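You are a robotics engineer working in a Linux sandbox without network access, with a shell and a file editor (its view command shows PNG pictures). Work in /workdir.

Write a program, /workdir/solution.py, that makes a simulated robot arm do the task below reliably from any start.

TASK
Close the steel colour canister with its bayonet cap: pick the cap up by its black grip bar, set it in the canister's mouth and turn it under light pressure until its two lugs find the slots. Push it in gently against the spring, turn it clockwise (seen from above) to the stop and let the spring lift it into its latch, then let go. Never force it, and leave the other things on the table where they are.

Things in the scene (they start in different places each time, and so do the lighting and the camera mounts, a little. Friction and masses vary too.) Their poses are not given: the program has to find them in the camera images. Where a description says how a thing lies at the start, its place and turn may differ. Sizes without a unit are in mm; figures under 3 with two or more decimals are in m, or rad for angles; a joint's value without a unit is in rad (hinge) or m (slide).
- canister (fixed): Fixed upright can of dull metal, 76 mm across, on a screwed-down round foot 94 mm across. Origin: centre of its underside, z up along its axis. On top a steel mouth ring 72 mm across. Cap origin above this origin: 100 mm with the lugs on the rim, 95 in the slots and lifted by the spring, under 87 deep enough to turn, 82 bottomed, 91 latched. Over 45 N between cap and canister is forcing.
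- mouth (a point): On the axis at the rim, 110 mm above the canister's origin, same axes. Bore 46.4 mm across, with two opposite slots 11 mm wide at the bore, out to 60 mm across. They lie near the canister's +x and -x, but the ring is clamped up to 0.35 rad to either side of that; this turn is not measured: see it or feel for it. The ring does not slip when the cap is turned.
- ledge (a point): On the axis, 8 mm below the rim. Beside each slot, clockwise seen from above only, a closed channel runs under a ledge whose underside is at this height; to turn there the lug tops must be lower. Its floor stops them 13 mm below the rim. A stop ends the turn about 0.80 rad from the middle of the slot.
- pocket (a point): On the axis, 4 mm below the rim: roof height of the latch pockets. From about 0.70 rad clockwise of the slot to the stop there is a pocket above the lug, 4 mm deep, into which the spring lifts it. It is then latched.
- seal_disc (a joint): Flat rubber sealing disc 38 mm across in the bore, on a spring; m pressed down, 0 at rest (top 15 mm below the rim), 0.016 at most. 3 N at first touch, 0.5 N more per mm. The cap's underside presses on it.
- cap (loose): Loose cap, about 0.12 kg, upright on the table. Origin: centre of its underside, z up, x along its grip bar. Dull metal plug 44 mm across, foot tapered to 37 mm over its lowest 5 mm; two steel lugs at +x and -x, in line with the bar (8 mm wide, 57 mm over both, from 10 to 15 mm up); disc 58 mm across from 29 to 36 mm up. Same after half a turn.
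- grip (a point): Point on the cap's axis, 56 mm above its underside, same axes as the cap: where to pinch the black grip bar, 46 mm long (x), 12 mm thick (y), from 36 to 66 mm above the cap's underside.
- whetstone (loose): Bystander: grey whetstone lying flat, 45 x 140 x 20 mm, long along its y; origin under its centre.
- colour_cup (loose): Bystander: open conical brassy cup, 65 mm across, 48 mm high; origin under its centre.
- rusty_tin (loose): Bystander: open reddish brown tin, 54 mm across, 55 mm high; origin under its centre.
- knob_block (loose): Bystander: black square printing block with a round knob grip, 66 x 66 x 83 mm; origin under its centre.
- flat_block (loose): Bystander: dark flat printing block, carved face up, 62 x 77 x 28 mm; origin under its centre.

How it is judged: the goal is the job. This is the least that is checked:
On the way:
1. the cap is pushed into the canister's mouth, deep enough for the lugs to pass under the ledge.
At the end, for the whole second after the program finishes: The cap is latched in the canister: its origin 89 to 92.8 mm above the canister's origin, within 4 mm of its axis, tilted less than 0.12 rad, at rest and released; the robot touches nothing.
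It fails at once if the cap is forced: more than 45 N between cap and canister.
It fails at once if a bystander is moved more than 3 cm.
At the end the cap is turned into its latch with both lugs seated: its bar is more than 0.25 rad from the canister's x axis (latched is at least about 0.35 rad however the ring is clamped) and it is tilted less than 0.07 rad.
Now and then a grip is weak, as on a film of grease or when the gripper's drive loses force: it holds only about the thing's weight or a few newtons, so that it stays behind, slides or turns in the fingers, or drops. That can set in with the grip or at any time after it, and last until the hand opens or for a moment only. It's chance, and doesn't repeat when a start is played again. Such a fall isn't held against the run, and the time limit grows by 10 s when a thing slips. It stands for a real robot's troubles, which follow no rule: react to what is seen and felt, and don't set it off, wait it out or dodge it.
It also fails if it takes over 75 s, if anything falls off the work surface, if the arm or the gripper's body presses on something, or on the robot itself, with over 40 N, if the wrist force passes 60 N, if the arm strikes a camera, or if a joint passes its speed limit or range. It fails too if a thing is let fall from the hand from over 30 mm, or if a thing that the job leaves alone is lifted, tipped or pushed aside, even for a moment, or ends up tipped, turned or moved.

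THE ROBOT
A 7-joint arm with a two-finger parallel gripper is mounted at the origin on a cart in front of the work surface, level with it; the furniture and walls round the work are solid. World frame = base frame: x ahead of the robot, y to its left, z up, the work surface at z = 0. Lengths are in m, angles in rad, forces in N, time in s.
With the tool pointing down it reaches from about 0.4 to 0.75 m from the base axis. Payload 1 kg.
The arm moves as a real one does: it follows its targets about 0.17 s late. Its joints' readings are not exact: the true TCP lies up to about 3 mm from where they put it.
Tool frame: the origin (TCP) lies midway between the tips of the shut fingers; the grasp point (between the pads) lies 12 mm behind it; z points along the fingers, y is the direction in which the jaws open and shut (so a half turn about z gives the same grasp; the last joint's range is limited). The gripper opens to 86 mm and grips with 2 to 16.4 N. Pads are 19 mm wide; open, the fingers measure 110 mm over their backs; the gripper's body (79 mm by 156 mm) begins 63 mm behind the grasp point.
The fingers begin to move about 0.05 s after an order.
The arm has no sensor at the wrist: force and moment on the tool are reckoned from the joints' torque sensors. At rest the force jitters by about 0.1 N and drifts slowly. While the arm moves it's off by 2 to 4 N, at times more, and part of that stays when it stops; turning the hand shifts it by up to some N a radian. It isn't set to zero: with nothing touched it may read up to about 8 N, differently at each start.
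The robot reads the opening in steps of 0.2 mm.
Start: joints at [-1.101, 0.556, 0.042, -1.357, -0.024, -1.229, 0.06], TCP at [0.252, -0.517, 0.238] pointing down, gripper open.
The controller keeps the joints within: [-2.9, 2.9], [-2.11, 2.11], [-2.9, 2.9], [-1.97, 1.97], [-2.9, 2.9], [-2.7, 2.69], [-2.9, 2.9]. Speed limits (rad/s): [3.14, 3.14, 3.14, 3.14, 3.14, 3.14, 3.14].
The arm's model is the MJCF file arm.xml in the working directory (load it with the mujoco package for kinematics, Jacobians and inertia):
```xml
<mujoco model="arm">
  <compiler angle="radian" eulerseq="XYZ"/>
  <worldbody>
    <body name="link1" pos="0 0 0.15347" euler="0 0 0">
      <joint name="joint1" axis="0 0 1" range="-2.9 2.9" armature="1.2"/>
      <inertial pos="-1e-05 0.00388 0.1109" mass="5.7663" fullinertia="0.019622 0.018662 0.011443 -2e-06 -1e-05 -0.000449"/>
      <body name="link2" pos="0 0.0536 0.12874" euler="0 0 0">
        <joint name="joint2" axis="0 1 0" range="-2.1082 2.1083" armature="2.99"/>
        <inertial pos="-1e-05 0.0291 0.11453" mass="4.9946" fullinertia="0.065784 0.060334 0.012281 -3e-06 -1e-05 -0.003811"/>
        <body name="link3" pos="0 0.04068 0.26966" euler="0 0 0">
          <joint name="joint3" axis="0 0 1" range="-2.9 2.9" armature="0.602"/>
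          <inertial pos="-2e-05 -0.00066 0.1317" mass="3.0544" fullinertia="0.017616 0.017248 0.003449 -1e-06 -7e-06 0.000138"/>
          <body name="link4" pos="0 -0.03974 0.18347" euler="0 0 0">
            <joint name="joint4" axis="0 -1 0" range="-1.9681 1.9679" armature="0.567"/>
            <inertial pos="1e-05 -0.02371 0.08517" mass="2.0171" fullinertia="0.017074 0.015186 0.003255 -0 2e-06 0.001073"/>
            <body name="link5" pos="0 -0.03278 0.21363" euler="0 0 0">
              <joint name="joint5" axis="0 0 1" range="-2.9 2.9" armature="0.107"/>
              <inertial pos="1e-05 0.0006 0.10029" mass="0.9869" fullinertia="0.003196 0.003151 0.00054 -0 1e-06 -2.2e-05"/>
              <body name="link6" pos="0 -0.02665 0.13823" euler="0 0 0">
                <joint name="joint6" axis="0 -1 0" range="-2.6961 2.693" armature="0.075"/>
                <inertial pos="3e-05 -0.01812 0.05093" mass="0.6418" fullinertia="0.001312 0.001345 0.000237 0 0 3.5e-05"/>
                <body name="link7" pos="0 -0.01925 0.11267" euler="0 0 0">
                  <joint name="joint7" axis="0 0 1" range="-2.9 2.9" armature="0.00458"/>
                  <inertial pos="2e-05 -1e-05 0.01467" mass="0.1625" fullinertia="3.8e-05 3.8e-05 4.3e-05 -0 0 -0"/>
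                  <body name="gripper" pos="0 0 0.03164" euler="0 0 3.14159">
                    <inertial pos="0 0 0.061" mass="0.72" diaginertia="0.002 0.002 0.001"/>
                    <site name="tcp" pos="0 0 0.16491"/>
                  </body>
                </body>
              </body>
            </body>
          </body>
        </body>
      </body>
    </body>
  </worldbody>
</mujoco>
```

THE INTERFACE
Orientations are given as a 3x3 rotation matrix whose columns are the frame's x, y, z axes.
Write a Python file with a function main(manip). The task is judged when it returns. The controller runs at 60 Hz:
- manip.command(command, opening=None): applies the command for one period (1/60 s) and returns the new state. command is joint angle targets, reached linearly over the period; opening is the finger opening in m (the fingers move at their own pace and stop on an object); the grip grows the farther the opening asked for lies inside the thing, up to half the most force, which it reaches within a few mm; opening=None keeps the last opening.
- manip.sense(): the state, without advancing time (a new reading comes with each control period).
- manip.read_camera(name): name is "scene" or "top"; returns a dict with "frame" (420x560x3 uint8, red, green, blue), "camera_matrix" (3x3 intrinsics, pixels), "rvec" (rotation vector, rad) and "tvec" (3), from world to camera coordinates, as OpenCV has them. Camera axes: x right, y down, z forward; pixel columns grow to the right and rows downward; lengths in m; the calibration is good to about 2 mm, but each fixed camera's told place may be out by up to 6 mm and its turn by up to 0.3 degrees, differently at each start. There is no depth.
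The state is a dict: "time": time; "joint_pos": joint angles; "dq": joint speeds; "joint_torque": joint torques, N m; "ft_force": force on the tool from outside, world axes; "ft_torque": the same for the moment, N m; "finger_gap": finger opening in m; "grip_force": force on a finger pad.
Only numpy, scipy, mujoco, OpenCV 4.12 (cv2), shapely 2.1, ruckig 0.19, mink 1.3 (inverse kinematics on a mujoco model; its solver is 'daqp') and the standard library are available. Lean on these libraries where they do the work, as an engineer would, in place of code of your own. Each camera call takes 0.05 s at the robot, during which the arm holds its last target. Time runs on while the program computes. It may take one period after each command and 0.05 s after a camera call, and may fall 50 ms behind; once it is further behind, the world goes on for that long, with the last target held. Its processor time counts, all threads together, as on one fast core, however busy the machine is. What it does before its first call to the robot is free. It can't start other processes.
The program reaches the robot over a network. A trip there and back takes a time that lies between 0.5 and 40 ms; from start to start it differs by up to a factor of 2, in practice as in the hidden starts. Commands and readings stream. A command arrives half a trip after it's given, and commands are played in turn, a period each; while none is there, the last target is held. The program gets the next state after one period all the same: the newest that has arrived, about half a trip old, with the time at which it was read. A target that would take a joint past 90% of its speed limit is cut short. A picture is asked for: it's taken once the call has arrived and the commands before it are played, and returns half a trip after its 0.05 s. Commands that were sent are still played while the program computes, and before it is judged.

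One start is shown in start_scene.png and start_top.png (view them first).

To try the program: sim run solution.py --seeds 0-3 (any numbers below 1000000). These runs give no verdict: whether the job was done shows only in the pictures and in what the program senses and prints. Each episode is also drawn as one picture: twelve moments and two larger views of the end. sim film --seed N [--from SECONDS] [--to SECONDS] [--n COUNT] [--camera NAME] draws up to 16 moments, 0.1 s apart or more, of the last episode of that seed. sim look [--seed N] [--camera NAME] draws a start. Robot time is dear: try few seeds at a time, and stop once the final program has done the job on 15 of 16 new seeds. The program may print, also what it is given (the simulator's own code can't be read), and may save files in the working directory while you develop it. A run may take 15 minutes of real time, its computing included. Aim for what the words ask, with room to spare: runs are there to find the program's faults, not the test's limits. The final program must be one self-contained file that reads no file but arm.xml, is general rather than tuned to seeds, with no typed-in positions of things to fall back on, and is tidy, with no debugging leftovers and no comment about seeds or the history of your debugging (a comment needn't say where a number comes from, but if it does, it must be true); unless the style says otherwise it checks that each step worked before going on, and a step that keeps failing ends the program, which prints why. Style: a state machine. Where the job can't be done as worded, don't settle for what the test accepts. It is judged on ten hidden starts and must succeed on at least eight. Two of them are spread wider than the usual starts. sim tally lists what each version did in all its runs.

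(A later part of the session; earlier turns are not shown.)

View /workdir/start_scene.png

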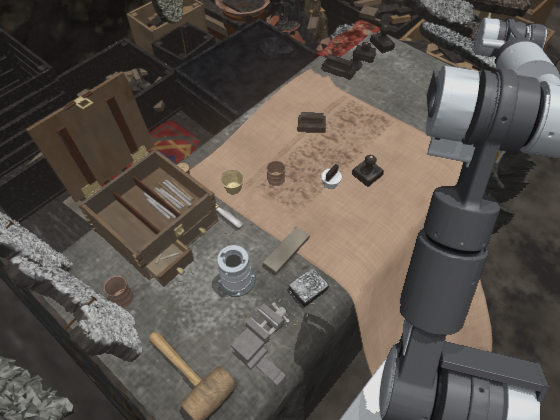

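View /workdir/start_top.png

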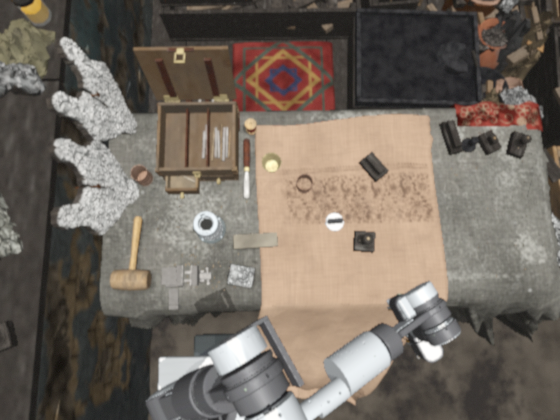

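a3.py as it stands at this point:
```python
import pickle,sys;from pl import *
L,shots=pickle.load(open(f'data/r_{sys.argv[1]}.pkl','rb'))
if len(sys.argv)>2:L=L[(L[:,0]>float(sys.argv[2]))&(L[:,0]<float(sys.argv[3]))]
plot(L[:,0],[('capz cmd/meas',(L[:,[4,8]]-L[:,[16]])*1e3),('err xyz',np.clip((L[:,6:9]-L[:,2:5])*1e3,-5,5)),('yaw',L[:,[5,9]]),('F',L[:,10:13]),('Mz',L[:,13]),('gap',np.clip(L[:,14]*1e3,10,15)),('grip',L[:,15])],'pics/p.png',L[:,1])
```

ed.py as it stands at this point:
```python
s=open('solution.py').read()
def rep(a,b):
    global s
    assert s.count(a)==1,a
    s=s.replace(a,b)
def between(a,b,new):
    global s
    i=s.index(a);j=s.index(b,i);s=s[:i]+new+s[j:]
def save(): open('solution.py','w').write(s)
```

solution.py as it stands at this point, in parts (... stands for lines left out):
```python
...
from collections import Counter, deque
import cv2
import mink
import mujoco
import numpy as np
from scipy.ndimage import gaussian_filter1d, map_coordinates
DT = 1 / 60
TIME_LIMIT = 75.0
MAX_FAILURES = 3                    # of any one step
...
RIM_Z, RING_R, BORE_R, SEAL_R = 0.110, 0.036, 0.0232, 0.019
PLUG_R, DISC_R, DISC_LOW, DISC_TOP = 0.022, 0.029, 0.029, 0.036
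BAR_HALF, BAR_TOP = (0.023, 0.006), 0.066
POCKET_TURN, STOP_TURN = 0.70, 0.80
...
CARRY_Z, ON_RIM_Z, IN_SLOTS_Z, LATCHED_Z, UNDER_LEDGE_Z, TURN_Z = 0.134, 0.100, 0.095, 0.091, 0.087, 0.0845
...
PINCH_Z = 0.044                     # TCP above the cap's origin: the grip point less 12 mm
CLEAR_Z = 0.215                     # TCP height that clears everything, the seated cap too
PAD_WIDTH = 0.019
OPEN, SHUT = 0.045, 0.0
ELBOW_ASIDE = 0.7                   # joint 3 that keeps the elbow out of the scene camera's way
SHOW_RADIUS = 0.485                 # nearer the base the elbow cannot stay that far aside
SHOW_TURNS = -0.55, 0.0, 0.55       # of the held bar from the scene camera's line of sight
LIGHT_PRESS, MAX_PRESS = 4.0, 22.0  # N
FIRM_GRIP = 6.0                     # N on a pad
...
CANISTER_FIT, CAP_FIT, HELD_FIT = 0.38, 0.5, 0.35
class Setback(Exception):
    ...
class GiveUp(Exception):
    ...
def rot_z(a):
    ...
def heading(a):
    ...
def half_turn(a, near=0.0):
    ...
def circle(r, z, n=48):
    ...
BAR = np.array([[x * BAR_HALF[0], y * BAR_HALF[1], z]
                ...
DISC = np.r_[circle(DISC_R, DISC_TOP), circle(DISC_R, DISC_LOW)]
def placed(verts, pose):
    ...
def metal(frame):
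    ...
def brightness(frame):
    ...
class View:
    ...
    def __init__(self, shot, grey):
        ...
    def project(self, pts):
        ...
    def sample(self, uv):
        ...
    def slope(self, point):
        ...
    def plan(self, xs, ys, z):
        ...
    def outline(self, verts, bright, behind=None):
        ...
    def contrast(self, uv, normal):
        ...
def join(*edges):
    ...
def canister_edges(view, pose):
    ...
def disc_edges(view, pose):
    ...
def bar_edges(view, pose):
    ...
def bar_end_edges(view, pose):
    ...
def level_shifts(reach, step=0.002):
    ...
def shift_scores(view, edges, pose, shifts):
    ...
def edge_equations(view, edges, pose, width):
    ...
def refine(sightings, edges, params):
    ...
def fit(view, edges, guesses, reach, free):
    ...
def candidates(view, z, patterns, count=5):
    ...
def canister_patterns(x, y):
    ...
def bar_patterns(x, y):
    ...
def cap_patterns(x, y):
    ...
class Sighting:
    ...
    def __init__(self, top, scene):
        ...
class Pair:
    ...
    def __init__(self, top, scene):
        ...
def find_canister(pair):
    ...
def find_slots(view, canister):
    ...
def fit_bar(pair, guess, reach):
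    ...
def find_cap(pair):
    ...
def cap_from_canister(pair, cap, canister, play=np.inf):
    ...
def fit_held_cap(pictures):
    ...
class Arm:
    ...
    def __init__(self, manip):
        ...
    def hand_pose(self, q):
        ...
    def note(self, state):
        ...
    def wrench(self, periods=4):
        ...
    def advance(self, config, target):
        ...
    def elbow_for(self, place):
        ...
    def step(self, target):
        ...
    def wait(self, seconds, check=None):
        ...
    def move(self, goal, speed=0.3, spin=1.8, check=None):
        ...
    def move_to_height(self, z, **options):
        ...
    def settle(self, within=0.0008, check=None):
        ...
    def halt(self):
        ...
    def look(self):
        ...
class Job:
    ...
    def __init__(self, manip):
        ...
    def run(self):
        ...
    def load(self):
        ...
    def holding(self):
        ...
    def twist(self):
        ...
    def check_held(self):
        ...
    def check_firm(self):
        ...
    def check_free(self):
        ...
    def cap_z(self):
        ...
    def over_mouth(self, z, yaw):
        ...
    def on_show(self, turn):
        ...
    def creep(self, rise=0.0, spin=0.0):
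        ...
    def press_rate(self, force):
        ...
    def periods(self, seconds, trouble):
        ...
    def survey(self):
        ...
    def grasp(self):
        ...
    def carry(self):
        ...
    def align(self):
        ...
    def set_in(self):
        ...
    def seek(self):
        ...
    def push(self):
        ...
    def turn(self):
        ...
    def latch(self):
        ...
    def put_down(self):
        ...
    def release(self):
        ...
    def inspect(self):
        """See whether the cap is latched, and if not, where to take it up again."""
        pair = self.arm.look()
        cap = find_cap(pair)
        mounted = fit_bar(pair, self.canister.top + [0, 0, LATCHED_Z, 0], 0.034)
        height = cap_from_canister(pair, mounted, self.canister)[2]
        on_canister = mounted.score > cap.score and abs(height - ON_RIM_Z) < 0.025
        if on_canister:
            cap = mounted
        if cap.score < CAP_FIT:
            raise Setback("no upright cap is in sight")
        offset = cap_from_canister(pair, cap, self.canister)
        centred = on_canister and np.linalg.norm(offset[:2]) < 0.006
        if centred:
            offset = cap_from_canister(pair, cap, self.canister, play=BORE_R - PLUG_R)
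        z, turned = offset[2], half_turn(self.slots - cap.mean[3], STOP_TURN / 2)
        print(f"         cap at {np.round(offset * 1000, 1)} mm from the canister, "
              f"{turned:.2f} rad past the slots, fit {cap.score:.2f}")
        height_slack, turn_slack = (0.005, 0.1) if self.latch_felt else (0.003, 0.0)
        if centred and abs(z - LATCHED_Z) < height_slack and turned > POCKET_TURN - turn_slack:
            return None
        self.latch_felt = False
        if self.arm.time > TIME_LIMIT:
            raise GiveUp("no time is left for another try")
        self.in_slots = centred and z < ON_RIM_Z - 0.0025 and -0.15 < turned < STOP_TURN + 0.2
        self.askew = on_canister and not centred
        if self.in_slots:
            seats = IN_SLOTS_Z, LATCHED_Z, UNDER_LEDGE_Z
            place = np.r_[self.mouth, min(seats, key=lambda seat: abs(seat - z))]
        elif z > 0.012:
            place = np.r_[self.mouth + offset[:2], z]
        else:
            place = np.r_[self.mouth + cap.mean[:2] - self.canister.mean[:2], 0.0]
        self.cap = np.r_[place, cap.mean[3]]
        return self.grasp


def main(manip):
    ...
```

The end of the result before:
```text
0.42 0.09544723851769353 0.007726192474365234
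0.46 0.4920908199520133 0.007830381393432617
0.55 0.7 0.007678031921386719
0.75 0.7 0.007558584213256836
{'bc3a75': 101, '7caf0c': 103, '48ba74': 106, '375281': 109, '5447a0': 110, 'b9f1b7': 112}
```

```bash
cd /workdir; inj(){ (cat solution.py devtail.py; echo "INJ=$2") > inj_$1.py; sim run inj_$1.py --seeds $1; }
inj 14 "('PUSH',0.1,1.3,99)"; inj 103 None; inj 109 "('SEEK',0.0,1.3,99)"; inj 110 "('TURN',0.5,1.3,99)"; python a3.py 7caf0c 6 27
```

View /workdir/pics/p.png

```text
seed 14: ran (47.88 s, 0.8 s of it while the program computed)
  peaks (forces smoothed over 0.04 s; joint_speed as a share of its limit): {'wrist_N': 7.04, 'joint_speed': 0.71}
  printed:
      0.0 s  SURVEY
      0.0 s  GRASP
      4.8 s  CARRY
      8.6 s  ALIGN
             camera off by [-0.4  3.5] mm, cap -2.7 mm along its bar, fit 0.88
     11.0 s  SET_IN
     16.6 s  SEEK
             rim at 99.2 mm, slots felt at 0.41 rad, seen at 0.38
     18.5 s  PUSH
             the spring pushes back with 4.1 N
             PUSH failed: the bar slides in the fingers
     20.5 s  RELEASE
     23.2 s  INSPECT
             cap at [-0.  -0.2 92.9] mm from the canister, -0.02 rad past the slots, fit 0.78
     23.2 s  GRASP
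     27.6 s  PUSH
             the spring pushes back with 5.5 N
     28.8 s  TURN
             stopped after 0.11 rad
             TURN failed: the turn was blocked short of the pockets
     29.3 s  RELEASE
     32.0 s  INSPECT
             cap at [ 0.2 -0.1 93. ] mm from the canister, 0.04 rad past the slots, fit 0.78
     32.0 s  GRASP
     36.3 s  PUSH
             the spring pushes back with 6.6 N
     38.2 s  TURN
             stopped after 0.85 rad
     41.0 s  LATCH
             rose to 90.7 mm
     43.6 s  RELEASE
     46.3 s  INSPECT
             cap at [ 0.3 -0.  90.7] mm from the canister, 0.83 rad past the slots, fit 0.89
    Done: the cap is latched.
    log 7db2e7
seed 14 drawn, picture: /workdir/pics/film_66_14.png
1 run
seed 103: ran (30.78 s, 0.42 s of it while the program computed)
  peaks (forces smoothed over 0.04 s; joint_speed as a share of its limit): {'wrist_N': 9.57, 'joint_speed': 0.66}
  printed:
      0.0 s  SURVEY
      0.0 s  GRASP
      4.8 s  CARRY
      8.7 s  ALIGN
             camera off by [-3.4 -6.3] mm, cap 2.0 mm along its bar, fit 0.97
     11.1 s  SET_IN
     16.7 s  SEEK
             rim at 100.1 mm, slots felt at 0.56 rad, seen at 0.52
     18.6 s  PUSH
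             the spring pushes back with 8.7 N
     20.9 s  TURN
             stopped after 0.86 rad
     23.8 s  LATCH
             rose to 90.6 mm
     26.5 s  RELEASE
     29.2 s  INSPECT
             cap at [-0.1 -0.5 92. ] mm from the canister, 0.79 rad past the slots, fit 0.86
    Done: the cap is latched.
    log bc3a75
seed 103 drawn, picture: /workdir/pics/film_67_103.png
1 run
seed 109: ran (48.07 s, 0.86 s of it while the program computed)
  peaks (forces smoothed over 0.04 s; joint_speed as a share of its limit): {'wrist_N': 7.43, 'joint_speed': 0.47}
  printed:
      0.0 s  SURVEY
      0.0 s  GRASP
      3.4 s  CARRY
      7.5 s  ALIGN
             camera off by [-1.2  4.6] mm, cap 3.1 mm along its bar, fit 0.86
      9.7 s  SET_IN
     14.7 s  SEEK
             rim at 93.3 mm, slots felt at -0.01 rad, seen at -0.07
     18.6 s  PUSH
             the spring pushes back with 6.8 N
     20.7 s  TURN
             stopped after -0.04 rad
             TURN failed: the turn was blocked short of the pockets
     20.7 s  RELEASE
     23.5 s  INSPECT
             cap at [-0.1 -0.1 94.3] mm from the canister, 0.06 rad past the slots, fit 0.85
     23.5 s  GRASP
     27.8 s  PUSH
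             the spring pushes back with 2.7 N
             PUSH failed: the bar slides in the fingers
     29.6 s  RELEASE
     32.3 s  INSPECT
             cap at [-0.2 -0.1 94.3] mm from the canister, 0.06 rad past the slots, fit 0.85
     32.3 s  GRASP
     36.6 s  PUSH
             the spring pushes back with 6.1 N
     38.5 s  TURN
             stopped after 0.84 rad
     41.2 s  LATCH
             rose to 90.9 mm
     43.8 s  RELEASE
     46.4 s  INSPECT
             cap at [-0.1  0.  90.2] mm from the canister, 0.80 rad past the slots, fit 0.82
    Done: the cap is latched.
    log 5447a0
seed 109 drawn, picture: /workdir/pics/film_68_109.png
1 run
seed 110: ran (40.01 s, 0.62 s of it while the program computed)
  peaks (forces smoothed over 0.04 s; joint_speed as a share of its limit): {'wrist_N': 8.37, 'joint_speed': 0.63}
  printed:
      0.0 s  SURVEY
      0.0 s  GRASP
      3.5 s  CARRY
      8.4 s  ALIGN
             camera off by [-1.5 -2.8] mm, cap -0.7 mm along its bar, fit 0.93
     10.5 s  SET_IN
     14.9 s  SEEK
             rim at 98.6 mm, slots felt at -0.16 rad, seen at -0.17
     17.2 s  PUSH
             the spring pushes back with 6.8 N
     19.3 s  TURN
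             stopped after 0.26 rad
             TURN failed: the turn was blocked short of the pockets
     20.1 s  RELEASE
     23.3 s  INSPECT
             cap at [-0.2 -0.1 87. ] mm from the canister, 0.28 rad past the slots, fit 0.84
     23.3 s  GRASP
     29.1 s  PUSH
             the spring pushes back with 7.1 N
     30.1 s  TURN
             stopped after 0.86 rad
     32.4 s  LATCH
             rose to 91.0 mm
     35.2 s  RELEASE
     38.4 s  INSPECT
             cap at [-0.6 -0.4 90.7] mm from the canister, 0.83 rad past the slots, fit 0.79
    Done: the cap is latched.
    log 6a8a54
seed 110 drawn, picture: /workdir/pics/film_69_110.png
1 run
Traceback (most recent call last):
  File "/workdir/a3.py", line 2, in <module>
    L,shots=pickle.load(open(f'data/r_{sys.argv[1]}.pkl','rb'))
                        ~~~~^^^^^^^^^^^^^^^^^^^^^^^^^^^^^^^^^^
FileNotFoundError: [Errno 2] No such file or directory: 'data/r_7caf0c.pkl'
```

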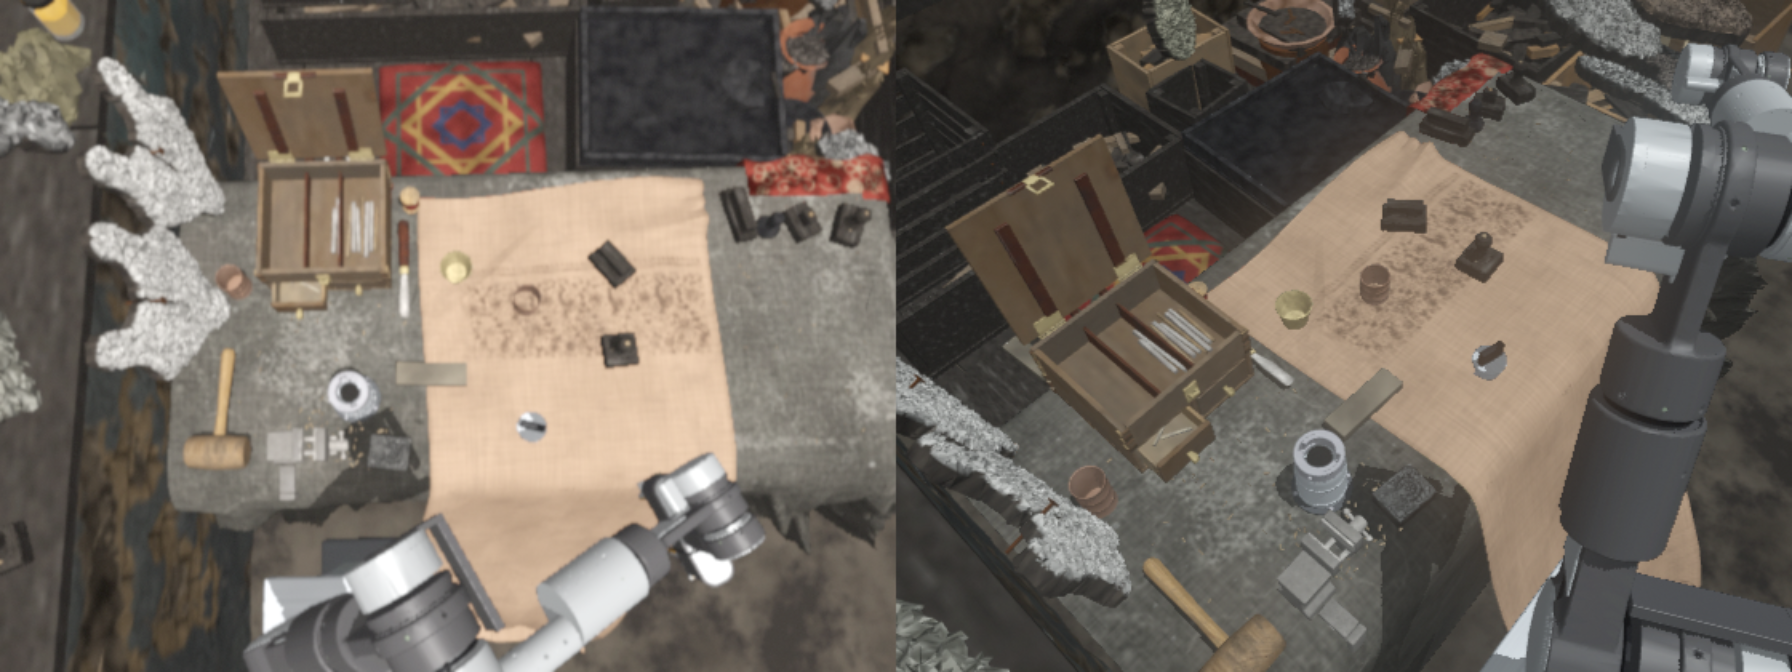

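```bash
cd /workdir; python - <<'E'
from ed import *
rep('''            seats = IN_SLOTS_Z, LATCHED_Z, UNDER_LEDGE_Z
            place = np.r_[self.mouth, min(seats, key=lambda seat: abs(seat - z))]
''','''            # Only the ledge holds the cap lower than the slots or the pockets would.
            free = IN_SLOTS_Z if turned < STOP_TURN / 2 else LATCHED_Z
            place = np.r_[self.mouth, min(free, UNDER_LEDGE_Z, key=lambda seat: abs(seat - z))]
''')
save()
import pickle,numpy as np
np.set_printoptions(precision=2,suppress=True)
L,S=pickle.load(open('data/r_5447a0.pkl','rb'));m=(L[:,0]>27.5)&(L[:,0]<29.7);print(L[m][::10][:,[0,8,12,14,15]]*[1,1e3,1,1e3,1])
E
inj(){ (cat solution.py devtail.py; echo "INJ=$2") > inj_$1.py; sim run inj_$1.py --seeds $1; }
inj 105 None; inj 111 None; python a3.py 7caf0c 6 27
```

View /workdir/pics/p.png

```bash
cd /workdir; sed -n '/^# -* the arm/,$p' solution.py
```

```text
[[ 27.51 139.32   1.15  43.01   0.  ]
 [ 27.68 139.16   0.94  16.47   0.  ]
 [ 27.84 139.17   1.24  11.89   8.2 ]
 [ 28.01 139.09   2.57  11.89   8.2 ]
 [ 28.18 137.84   3.66  11.89   8.2 ]
 [ 28.34 136.64   2.84  11.89   8.2 ]
 [ 28.51 135.41   2.44  11.89   8.2 ]
 [ 28.68 134.21   2.76  11.89   8.2 ]
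 [ 28.84 132.99   3.49  11.89   8.2 ]
 [ 29.01 131.81   3.35  11.89   8.2 ]
 [ 29.18 130.67   2.78  11.89   8.2 ]
 [ 29.34 129.8    2.39  11.89   8.2 ]
 [ 29.51 129.26   2.55  11.89   8.2 ]
 [ 29.68 128.92   2.91  11.89   8.26]]
seed 105: ran (28.8 s, 0.43 s of it while the program computed)
  peaks (forces smoothed over 0.04 s; joint_speed as a share of its limit): {'wrist_N': 7.79, 'joint_speed': 0.47}
  printed:
      0.0 s  SURVEY
      0.0 s  GRASP
      3.9 s  CARRY
      7.0 s  ALIGN
             camera off by [ 1.  -5.1] mm, cap 1.3 mm along its bar, fit 0.87
      9.4 s  SET_IN
     14.1 s  SEEK
             rim at 99.3 mm, slots felt at -0.00 rad, seen at -0.07
     16.0 s  PUSH
             the spring pushes back with 9.3 N
     18.2 s  TURN
             stopped after 0.91 rad
     21.4 s  LATCH
             rose to 91.8 mm
     24.3 s  RELEASE
     27.2 s  INSPECT
             cap at [-0.3  0.  89.6] mm from the canister, 0.79 rad past the slots, fit 0.83
    Done: the cap is latched.
    log d4b8fe
seed 105 drawn, picture: /workdir/pics/film_70_105.png
1 run
seed 111: ran (35.33 s, 0.63 s of it while the program computed)
  peaks (forces smoothed over 0.04 s; joint_speed as a share of its limit): {'wrist_N': 9.24, 'joint_speed': 0.53}
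  printed:
      0.0 s  SURVEY
      0.0 s  GRASP
      3.6 s  CARRY
             CARRY failed: the grip is weak
      4.2 s  PUT_DOWN
      4.2 s  RELEASE
      6.1 s  INSPECT
             cap at [ -23.9 -365.5    2.4] mm from the canister, 0.53 rad past the slots, fit 0.87
      6.1 s  GRASP
      9.6 s  CARRY
     13.4 s  ALIGN
             camera off by [-3.  -2.6] mm, cap -0.4 mm along its bar, fit 0.97
     15.5 s  SET_IN
     20.8 s  SEEK
             rim at 99.4 mm, slots felt at -0.52 rad, seen at -0.56
     22.9 s  PUSH
             the spring pushes back with 9.0 N
     25.1 s  TURN
             stopped after 0.89 rad
     28.1 s  LATCH
             rose to 91.5 mm
     31.0 s  RELEASE
     33.7 s  INSPECT
             cap at [ 0.1  0.4 90.3] mm from the canister, 0.81 rad past the slots, fit 0.86
    Done: the cap is latched.
    log 375281
seed 111 drawn, picture: /workdir/pics/film_71_111.png
1 run
Traceback (most recent call last):
  File "/workdir/a3.py", line 2, in <module>
    L,shots=pickle.load(open(f'data/r_{sys.argv[1]}.pkl','rb'))
                        ~~~~^^^^^^^^^^^^^^^^^^^^^^^^^^^^^^^^^^
FileNotFoundError: [Errno 2] No such file or directory: 'data/r_7caf0c.pkl'
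```

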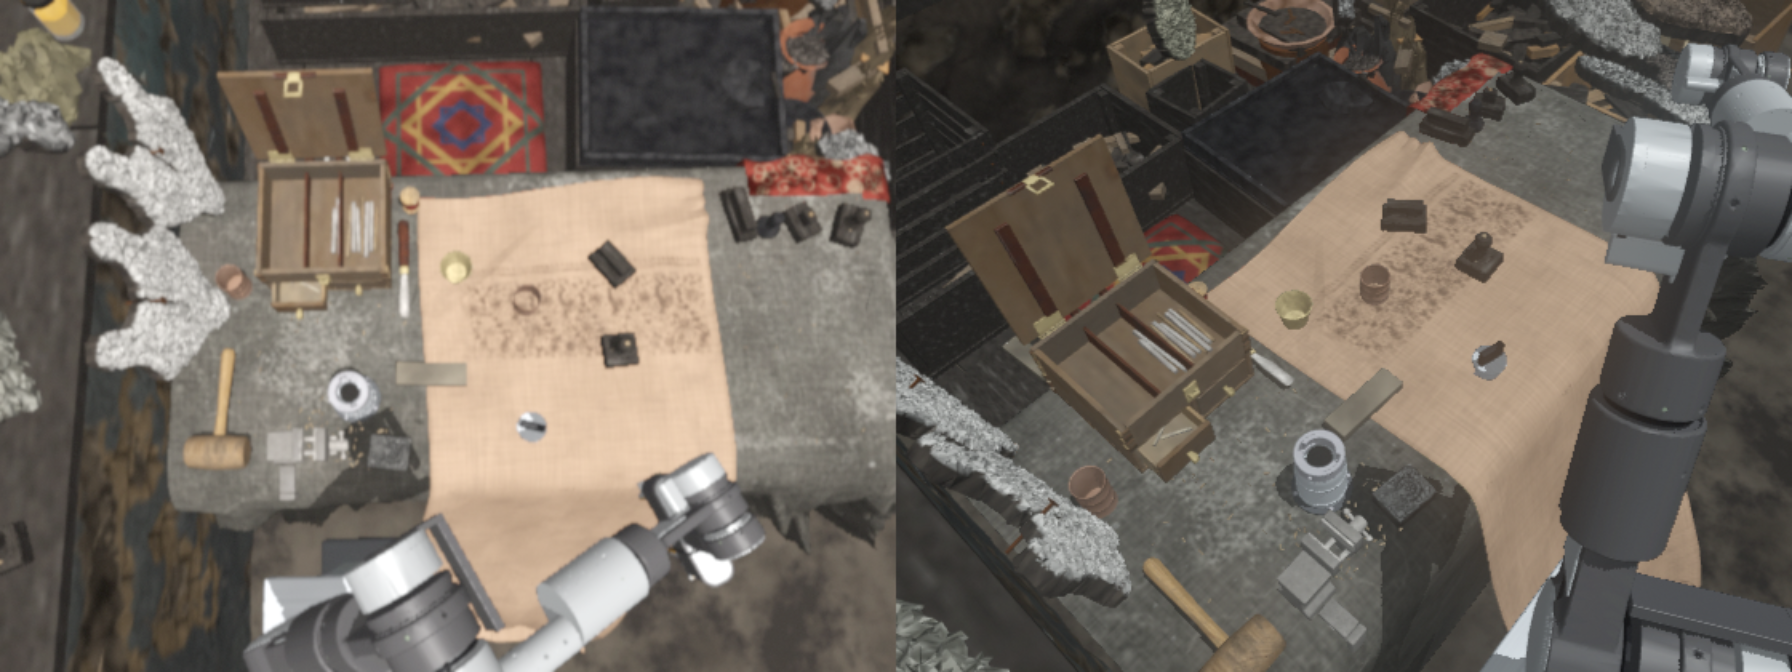

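```text
# ---------------------------------------------------------------- the arm

class Arm:
    """Streams hand poses to the robot and keeps its latest readings."""

    def __init__(self, manip):
        self.manip = manip
        self.model = mujoco.MjModel.from_xml_path("arm.xml")
        self.model.jnt_range[:] += [0.02, -0.02]
        self.data = mujoco.MjData(self.model)
        self.config = mink.Configuration(self.model)
        self.reach = mink.FrameTask("tcp", "site", position_cost=100.0, orientation_cost=20.0)
        self.elbow = mink.PostureTask(self.model, cost=[0, 0, 0.2, 0, 0, 0, 0])
        self.limits = [mink.ConfigurationLimit(self.model),
                       mink.VelocityLimit(self.model, {f"joint{i}": 2.4 for i in range(1, 8)})]
        self.opening = None
        self.wrenches = deque(maxlen=15)
        self.note(manip.sense())
        self.config.update(np.array(self.state["joint_pos"], float))
        self.target = self.pose.copy()
        self.home = self.pose.copy()

    def hand_pose(self, q):
        self.data.qpos[:] = q
        mujoco.mj_kinematics(self.model, self.data)
        axes = self.data.site("tcp").xmat
        about = q[0] + q[2] - q[4] - q[6]       # tells which whole turn the yaw is in
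        yaw = about + (np.arctan2(axes[3], axes[0]) - about + np.pi) % (2 * np.pi) - np.pi
        return np.r_[self.data.site("tcp").xpos, yaw, q[2]]

    def note(self, state):
        self.state = state
        self.time, self.gap = state["time"], state["finger_gap"]
        self.pose = self.hand_pose(state["joint_pos"])
        self.wrenches.append(np.r_[state["ft_force"], state["ft_torque"][2]])

    def wrench(self, periods=4):
        """Mean force (x, y, z) and moment about z over the last periods."""
        return np.mean(list(self.wrenches)[-periods:], axis=0)

    def advance(self, config, target):
        """Move a joint configuration one period towards a hand pose."""
        turn = mink.SO3.from_matrix(rot_z(target[3]) @ np.diag([1.0, -1, -1]))
        self.reach.set_target(mink.SE3.from_rotation_and_translation(turn, target[:3].copy()))
        self.elbow.set_target(np.full(7, target[4]))
        speed = mink.solve_ik(config, [self.reach, self.elbow], DT, "daqp", 1e-4, limits=self.limits)
        config.integrate_inplace(speed, DT)

    def elbow_for(self, place):
        """How far aside the elbow can stay down to a TCP place; near the base joint 4 limits it."""
        config = mink.Configuration(self.model, self.config.q)
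        for _ in range(80):
            self.advance(config, np.r_[place[:2], place[2] - 0.008, 0.0, ELBOW_ASIDE])
        return config.q[2]

    def step(self, target):
        """Command a hand pose for one period."""
        self.advance(self.config, target)
        if np.linalg.norm(self.hand_pose(self.config.q)[:3] - target[:3]) > 0.005:
            raise GiveUp(f"{np.round(target[:3], 3)} is out of the arm's reach")
        self.target = np.array(target)
        self.note(self.manip.command(self.config.q, self.opening))

    def wait(self, seconds, check=None):
        for _ in range(round(seconds / DT)):
            self.step(self.target)
            if check:
                check()

    def move(self, goal, speed=0.3, spin=1.8, check=None):
        """A smooth move that arcs round the base. If check raises a Setback, brake first."""
        start, goal = self.target, np.array(goal, float)
        ends = np.array([np.r_[np.hypot(*p[:2]), np.arctan2(p[1], p[0]), p[2:]] for p in (start, goal)])
        seconds = max(0.35, 1.875 * np.linalg.norm((goal - start)[:3]) / speed,
                      1.875 * np.abs(goal - start)[3:].max() / spin)
        u, rate, setback = 0.0, 1.0, None
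        while u < 1 and rate > 0:
            u = min(1.0, u + rate * DT / seconds)
            at = ends[0] + (ends[1] - ends[0]) * u ** 3 * (10 - 15 * u + 6 * u * u)
            self.step(np.r_[at[0] * heading(at[1]), at[2:]])
            if setback:
                rate -= DT / 0.15
            elif check:
                try:
                    check()
                except Setback as error:
                    setback = error
        if setback:
            raise setback

    def move_to_height(self, z, **options):
        self.move(np.r_[self.target[:2], z, self.target[3:]], **options)

    def settle(self, within=0.0008, check=None):
        """Wait, a second at most, for the arm to catch up with its target."""
        for _ in range(60):
            lag = self.target - self.pose
            if np.linalg.norm(lag[:3]) < within and abs(lag[3]) < 0.005:
                return
            self.wait(DT, check)

    def halt(self):
        """Stay at the present height, giving up the travel that is still owed."""
        self.step(np.r_[self.target[:2], self.pose[2], self.target[3:]])
        self.wait(0.25)

    def look(self):
        return Pair(self.manip.read_camera("top"), self.manip.read_camera("scene"))


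# ---------------------------------------------------------------- the job

class Job:
    """Each state is a method that returns the next state, or None when the job is done."""

    def __init__(self, manip):
        self.arm = Arm(manip)
        self.canister = None        # Sighting
        self.sight = None           # heading from the scene camera to the canister
        self.slots = None           # heading of the slots, as seen
        self.mouth = None           # the canister's axis (x, y) as the arm reckons
        self.elbow = None           # joint 3 for the work at the canister
        self.cap = None             # where to grasp the cap, as the arm reckons
        self.in_slots = False       # whether the cap to be grasped has its lugs in the ring
        self.askew = False          # whether it sits cocked on the canister
        self.free_spot = None       # where the cap stood at first
        self.slide = 0.0            # the cap's axis from the TCP, along the bar
        self.pinch = PINCH_Z        # the TCP above the cap's origin
        self.entry = None           # hand's yaw with the lugs in the slots
        self.stop = None            # hand's yaw with the lugs at the stop
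        self.latch_felt = False     # whether the spring was felt to lift the cap home
        self.zero = np.zeros(4)     # wrench read with nothing touched
        self.bar_gap = None         # finger gap with the bar held squarely

    def run(self):
        recovery = {self.survey: self.survey, self.carry: self.put_down, self.align: self.put_down,
                    self.set_in: self.put_down, self.seek: self.put_down, self.inspect: self.inspect}
        state, failures = self.survey, Counter()
        try:
            while state:
                name = state.__name__.upper()
                print(f"{self.arm.time:5.1f} s  {name}")
                try:
                    state = state()
                except Setback as setback:
                    print(f"         {name} failed: {setback}")
                    failures[name] += 1
                    if failures[name] >= MAX_FAILURES:
                        raise GiveUp(f"{name} keeps failing: {setback}") from setback
                    state = recovery.get(state, self.release)
            print("Done: the cap is latched.")
        except GiveUp as reason:
            print(f"Gave up: {reason}")

    # ---- what is felt

    def load(self):
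        """Wrench on the hand from contact."""
        return self.arm.wrench() - self.zero

    def holding(self):
        return self.arm.gap > BAR_HALF[1]

    def twist(self):
        """How far the bar is turned between the pads, which it pries apart."""
        return (self.arm.gap - self.bar_gap) / PAD_WIDTH

    def check_held(self):
        if not self.holding():
            raise Setback("the cap has left the fingers")

    def check_firm(self):
        self.check_held()
        if self.arm.state["grip_force"] < FIRM_GRIP:
            raise Setback("the grip is weak")

    def check_free(self):
        if self.load()[2] > 8:
            raise Setback("the hand touched something on its way down")

    def cap_z(self):
        return self.arm.pose[2] - self.pinch

    def over_mouth(self, z, yaw):
        """The hand pose that puts the held cap on the canister's axis."""
        return np.r_[self.mouth - self.slide * heading(yaw), z + self.pinch, yaw, self.elbow]

    def on_show(self, turn):
        """The hand pose that shows the held bar to the scene camera, near the mouth."""
        spot = self.mouth * max(1, SHOW_RADIUS / np.linalg.norm(self.mouth))
        return np.r_[spot, CARRY_Z + self.pinch, self.sight + turn, ELBOW_ASIDE]

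    def creep(self, rise=0.0, spin=0.0):
        """One period of slow motion along and about the canister's axis."""
        target = self.arm.target
        self.arm.step(self.over_mouth(target[2] - self.pinch + rise * DT, target[3] + spin * DT))
        self.check_held()
        if np.linalg.norm(self.load()[:3]) > MAX_PRESS:
            raise Setback("too much force on the cap")

    def press_rate(self, force):
        """Vertical speed that builds up a pressure; it backs off only when well past it."""
        short = force - self.load()[2]
        return -0.0009 * (max(short, 0) + min(short + 5, 0))

    def periods(self, seconds, trouble):
        """Control periods for a step that has to end within some seconds."""
        yield from range(round(seconds / DT))
        raise Setback(trouble)

    # ---- states

    def survey(self):
        """Find the canister, its slots and the cap."""
        pair = self.arm.look()
        scene = pair.metal[1]
        self.canister, cap = find_canister(pair), find_cap(pair)
        if self.canister.score < CANISTER_FIT or cap.score < CAP_FIT:
            raise Setback(f"fit of the canister {self.canister.score:.2f}, of the cap {cap.score:.2f}")
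        self.slots = find_slots(scene, self.canister.scene)
        self.mouth = self.canister.mean[:2].copy()
        self.sight = np.arctan2(*(self.mouth - scene.eye[:2])[::-1])
        self.elbow = self.arm.elbow_for(np.r_[self.mouth, TURN_Z + PINCH_Z])
        self.cap, self.free_spot = cap.mean, cap.mean[:2]
        return self.grasp

    def grasp(self):
        """Pinch the grip bar from above."""
        arm = self.arm
        yaw = half_turn(self.cap[3], self.slots - STOP_TURN / 2)
        # A cocked cap is pinched higher, clear of its disc's raised edge.
        place = self.cap[:3] + [0, 0, PINCH_Z + 0.006 * self.askew]
        at = np.r_[place, yaw, self.elbow if self.in_slots else arm.elbow_for(place)]
        arm.opening = OPEN
        arm.move(np.r_[at[:2], max(0.13, at[2] + 0.06), at[3:]], speed=0.45)
        self.zero = arm.wrench(15)
        arm.move_to_height(at[2] + 0.028, speed=0.2, check=self.check_free)
        arm.move(at, speed=0.06, check=self.check_free)
        arm.settle(check=self.check_free)
        self.zero = arm.wrench(10)
        arm.opening = SHUT
        for _ in self.periods(1.5, "the fingers got no firm grip"):
            arm.step(arm.target)
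            if arm.state["grip_force"] > FIRM_GRIP:
                break
        arm.wait(0.1)
        if abs(arm.gap - 2 * BAR_HALF[1]) > 0.003 and not self.askew:
            raise Setback(f"the fingers stopped at {arm.gap * 1000:.1f} mm, not on the bar")
        self.bar_gap, self.slide, self.pinch = arm.gap, 0.0, arm.pose[2] - self.cap[2]
        if self.in_slots:
            self.entry = self.slots
            return self.push
        return self.put_down if self.askew else self.carry

    def carry(self):
        """Lift the cap over everything on the table and bring it above the mouth."""
        arm = self.arm
        arm.move_to_height(CARRY_Z + self.pinch, speed=0.25, check=self.check_firm)
        arm.move(self.on_show(SHOW_TURNS[0]), speed=0.25, check=self.check_held)
        return self.align

    def align(self):
        """Picture the held cap above the mouth at three angles, to tie the camera to the arm."""
        arm, pictures = self.arm, []
        for turn in SHOW_TURNS:
            if pictures:
                arm.move(self.on_show(turn), check=self.check_held)
            arm.settle(check=self.check_held)
            view = View(arm.manip.read_camera("scene"), brightness)
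            arm.wait(3 * DT, self.check_held)
            pictures.append((view, arm.pose[:4] - [0, 0, self.pinch, 0]))
        error, slide, score = fit_held_cap(pictures)
        print(f"         camera off by {np.round(error * 1000, 1)} mm, cap {slide * 1000:.1f} mm "
              f"along its bar, fit {score:.2f}")
        if score < HELD_FIT or abs(slide) > BAR_HALF[0] - PAD_WIDTH / 2:
            raise Setback("the cap does not hang squarely in the fingers")
        self.mouth, self.slide = self.canister.scene[:2] - error, slide
        return self.set_in

    def set_in(self):
        """Lower the plug into the bore until the lugs rest on the rim, short of the slots."""
        arm = self.arm
        arm.move(self.over_mouth(CARRY_Z - 0.004, self.slots + 0.25), speed=0.1, spin=1.2, check=self.check_held)
        arm.settle(within=0.0015, check=self.check_held)
        arm.wait(0.15, self.check_held)
        self.zero = arm.wrench(10)
        pressed = 0
        for _ in self.periods(12, "the cap did not come to rest"):
            load, z = self.load(), self.cap_z()
            if z > RIM_Z + 0.005 and load[2] < 3:
                self.zero += 0.03 * load
                self.creep(rise=-0.014)
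                continue
            if z < ON_RIM_Z - 0.015:
                raise Setback("the cap met nothing")
            # The tapered foot steers the hand: give way sideways.
            side = np.linalg.norm(load[:2])
            self.mouth += 0.001 * DT * load[:2] * max(side - 2, 0) / max(side, 2)
            entering = z > ON_RIM_Z + 0.003
            self.creep(rise=max(self.press_rate(2 * LIGHT_PRESS if entering else LIGHT_PRESS), -0.007))
            pressed = pressed + 1 if load[2] > 0.7 * LIGHT_PRESS else 0
            if pressed > 90:
                raise Setback(f"the cap stopped {(z - ON_RIM_Z) * 1000:.0f} mm too high")
            if pressed > 8 and not entering:
                return self.seek

    def seek(self):
        """Turn clockwise under light pressure until the lugs drop into the slots."""
        arm = self.arm
        heights = deque([self.cap_z()], maxlen=12)
        rest = self.cap_z()
        for _ in self.periods(10, "the lugs did not drop"):
            z, force, ahead = self.cap_z(), self.load()[2], arm.pose[3] - self.slots
            heights.append(z)
            # Over the slots the pressure goes and the hand sinks: the turn pauses then.
            borne = np.clip((force - 1.5) / 1.5, 0, 1) * (heights[0] - z < 0.0003)
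            # Sinking well short of the slots is the bar sliding in the fingers.
            if borne > 0.7 or ahead > 0.15:
                rest = z
            if rest - z > 0.003:
                self.pinch += rest - ON_RIM_Z
                self.entry = arm.pose[3]
                print(f"         rim at {rest * 1000:.1f} mm, slots felt at {self.entry:.2f} rad, "
                      f"seen at {self.slots:.2f}")
                return self.push
            if self.twist() > 0.06:
                raise Setback("the cap does not turn on the rim")
            if ahead < -0.3:
                raise Setback("no slots were felt where they were seen")
            self.creep(rise=self.press_rate(LIGHT_PRESS + 1), spin=-0.2 * borne)

    def push(self):
        """Push in against the spring until the lugs are between the ledge and the floor."""
        for _ in self.periods(5, "the cap does not go in"):
            left = self.cap_z() - TURN_Z
            if left < 0.0004:
                break
            if self.load()[2] > 14:
                raise Setback(f"the cap jammed at {self.cap_z() * 1000:.0f} mm")
            self.creep(rise=-np.clip(2 * left, 0.002, 0.007))
        print(f"         the spring pushes back with {self.load()[2]:.1f} N")
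        if self.load()[2] < 4.5:
            raise Setback("the bar slides in the fingers")
        return self.turn

    def turn(self):
        """Turn clockwise until the stop begins to twist the bar in the fingers."""
        arm = self.arm
        for _ in self.periods(6, "the turn did not end"):
            turned, twist = self.entry - arm.pose[3], self.twist()
            if twist > 0.035:
                break
            if turned > STOP_TURN + 0.3:
                raise Setback("no stop was felt")
            self.creep(spin=-0.5 if turned < 0.5 else -0.2)
        print(f"         stopped after {turned - twist:.2f} rad")
        self.stop = arm.pose[3] + twist
        if turned - twist < POCKET_TURN - 0.1:
            raise Setback("the turn was blocked short of the pockets")
        return self.latch

    def latch(self):
        """Ease off the stop and rise with the spring until the pockets take its force."""
        arm = self.arm
        arm.move(self.over_mouth(arm.target[2] - self.pinch, self.stop + 0.015), check=self.check_held)
        for _ in self.periods(5, "the spring's force did not end"):
            if self.load()[2] < 1.5 or self.cap_z() > LATCHED_Z + 0.0005:
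                break
            self.creep(rise=0.005)
        arm.halt()
        print(f"         rose to {self.cap_z() * 1000:.1f} mm")
        if self.cap_z() < (UNDER_LEDGE_Z + LATCHED_Z) / 2:
            raise Setback("the spring was not felt to lift the lugs into the pockets")
        self.latch_felt = True
        return self.release

    def put_down(self):
        """Stand a badly held cap back on the table, to take it afresh."""
        arm = self.arm
        self.mouth = self.canister.mean[:2].copy()
        if not self.holding():
            return self.release
        if np.linalg.norm(arm.target[:2] - self.free_spot) > 0.02:
            arm.move_to_height(CARRY_Z + self.pinch, speed=0.1, check=self.check_held)
            arm.move(np.r_[self.free_spot, arm.target[2:]], check=self.check_held)
        if arm.target[2] > PINCH_Z + 0.025:
            arm.move_to_height(PINCH_Z + 0.025, speed=0.2, check=self.check_held)
            arm.settle(within=0.002)
            self.zero = arm.wrench(8)
        while self.holding() and self.load()[2] < 4 and arm.pose[2] > PINCH_Z - 0.003:
            arm.step(arm.target - [0, 0, 0.014 * DT, 0, 0])
        arm.halt()
        return self.release

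    def release(self):
        """Let go and leave both cameras' view."""
        arm = self.arm
        arm.opening = OPEN
        arm.wait(0.4)
        arm.move_to_height(max(CLEAR_Z, arm.target[2]), speed=0.3)
        arm.move(arm.home, speed=0.6)
        return self.inspect

    def inspect(self):
        """See whether the cap is latched, and if not, where to take it up again."""
        pair = self.arm.look()
        cap = find_cap(pair)
        mounted = fit_bar(pair, self.canister.top + [0, 0, LATCHED_Z, 0], 0.034)
        height = cap_from_canister(pair, mounted, self.canister)[2]
        on_canister = mounted.score > cap.score and abs(height - ON_RIM_Z) < 0.025
        if on_canister:
            cap = mounted
        if cap.score < CAP_FIT:
            raise Setback("no upright cap is in sight")
        offset = cap_from_canister(pair, cap, self.canister)
        centred = on_canister and np.linalg.norm(offset[:2]) < 0.006
        if centred:
            offset = cap_from_canister(pair, cap, self.canister, play=BORE_R - PLUG_R)
        z, turned = offset[2], half_turn(self.slots - cap.mean[3], STOP_TURN / 2)
        print(f"         cap at {np.round(offset * 1000, 1)} mm from the canister, "
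              f"{turned:.2f} rad past the slots, fit {cap.score:.2f}")
        height_slack, turn_slack = (0.005, 0.1) if self.latch_felt else (0.003, 0.0)
        if centred and abs(z - LATCHED_Z) < height_slack and turned > POCKET_TURN - turn_slack:
            return None
        self.latch_felt = False
        if self.arm.time > TIME_LIMIT:
            raise GiveUp("no time is left for another try")
        self.in_slots = centred and z < ON_RIM_Z - 0.0025 and -0.15 < turned < STOP_TURN + 0.2
        self.askew = on_canister and not centred
        if self.in_slots:
            # Only the ledge holds the cap lower than the slots or the pockets would.
            free = IN_SLOTS_Z if turned < STOP_TURN / 2 else LATCHED_Z
            place = np.r_[self.mouth, min(free, UNDER_LEDGE_Z, key=lambda seat: abs(seat - z))]
        elif z > 0.012:
            place = np.r_[self.mouth + offset[:2], z]
        else:
            place = np.r_[self.mouth + cap.mean[:2] - self.canister.mean[:2], 0.0]
        self.cap = np.r_[place, cap.mean[3]]
        return self.grasp


def main(manip):
    Job(manip).run()
```

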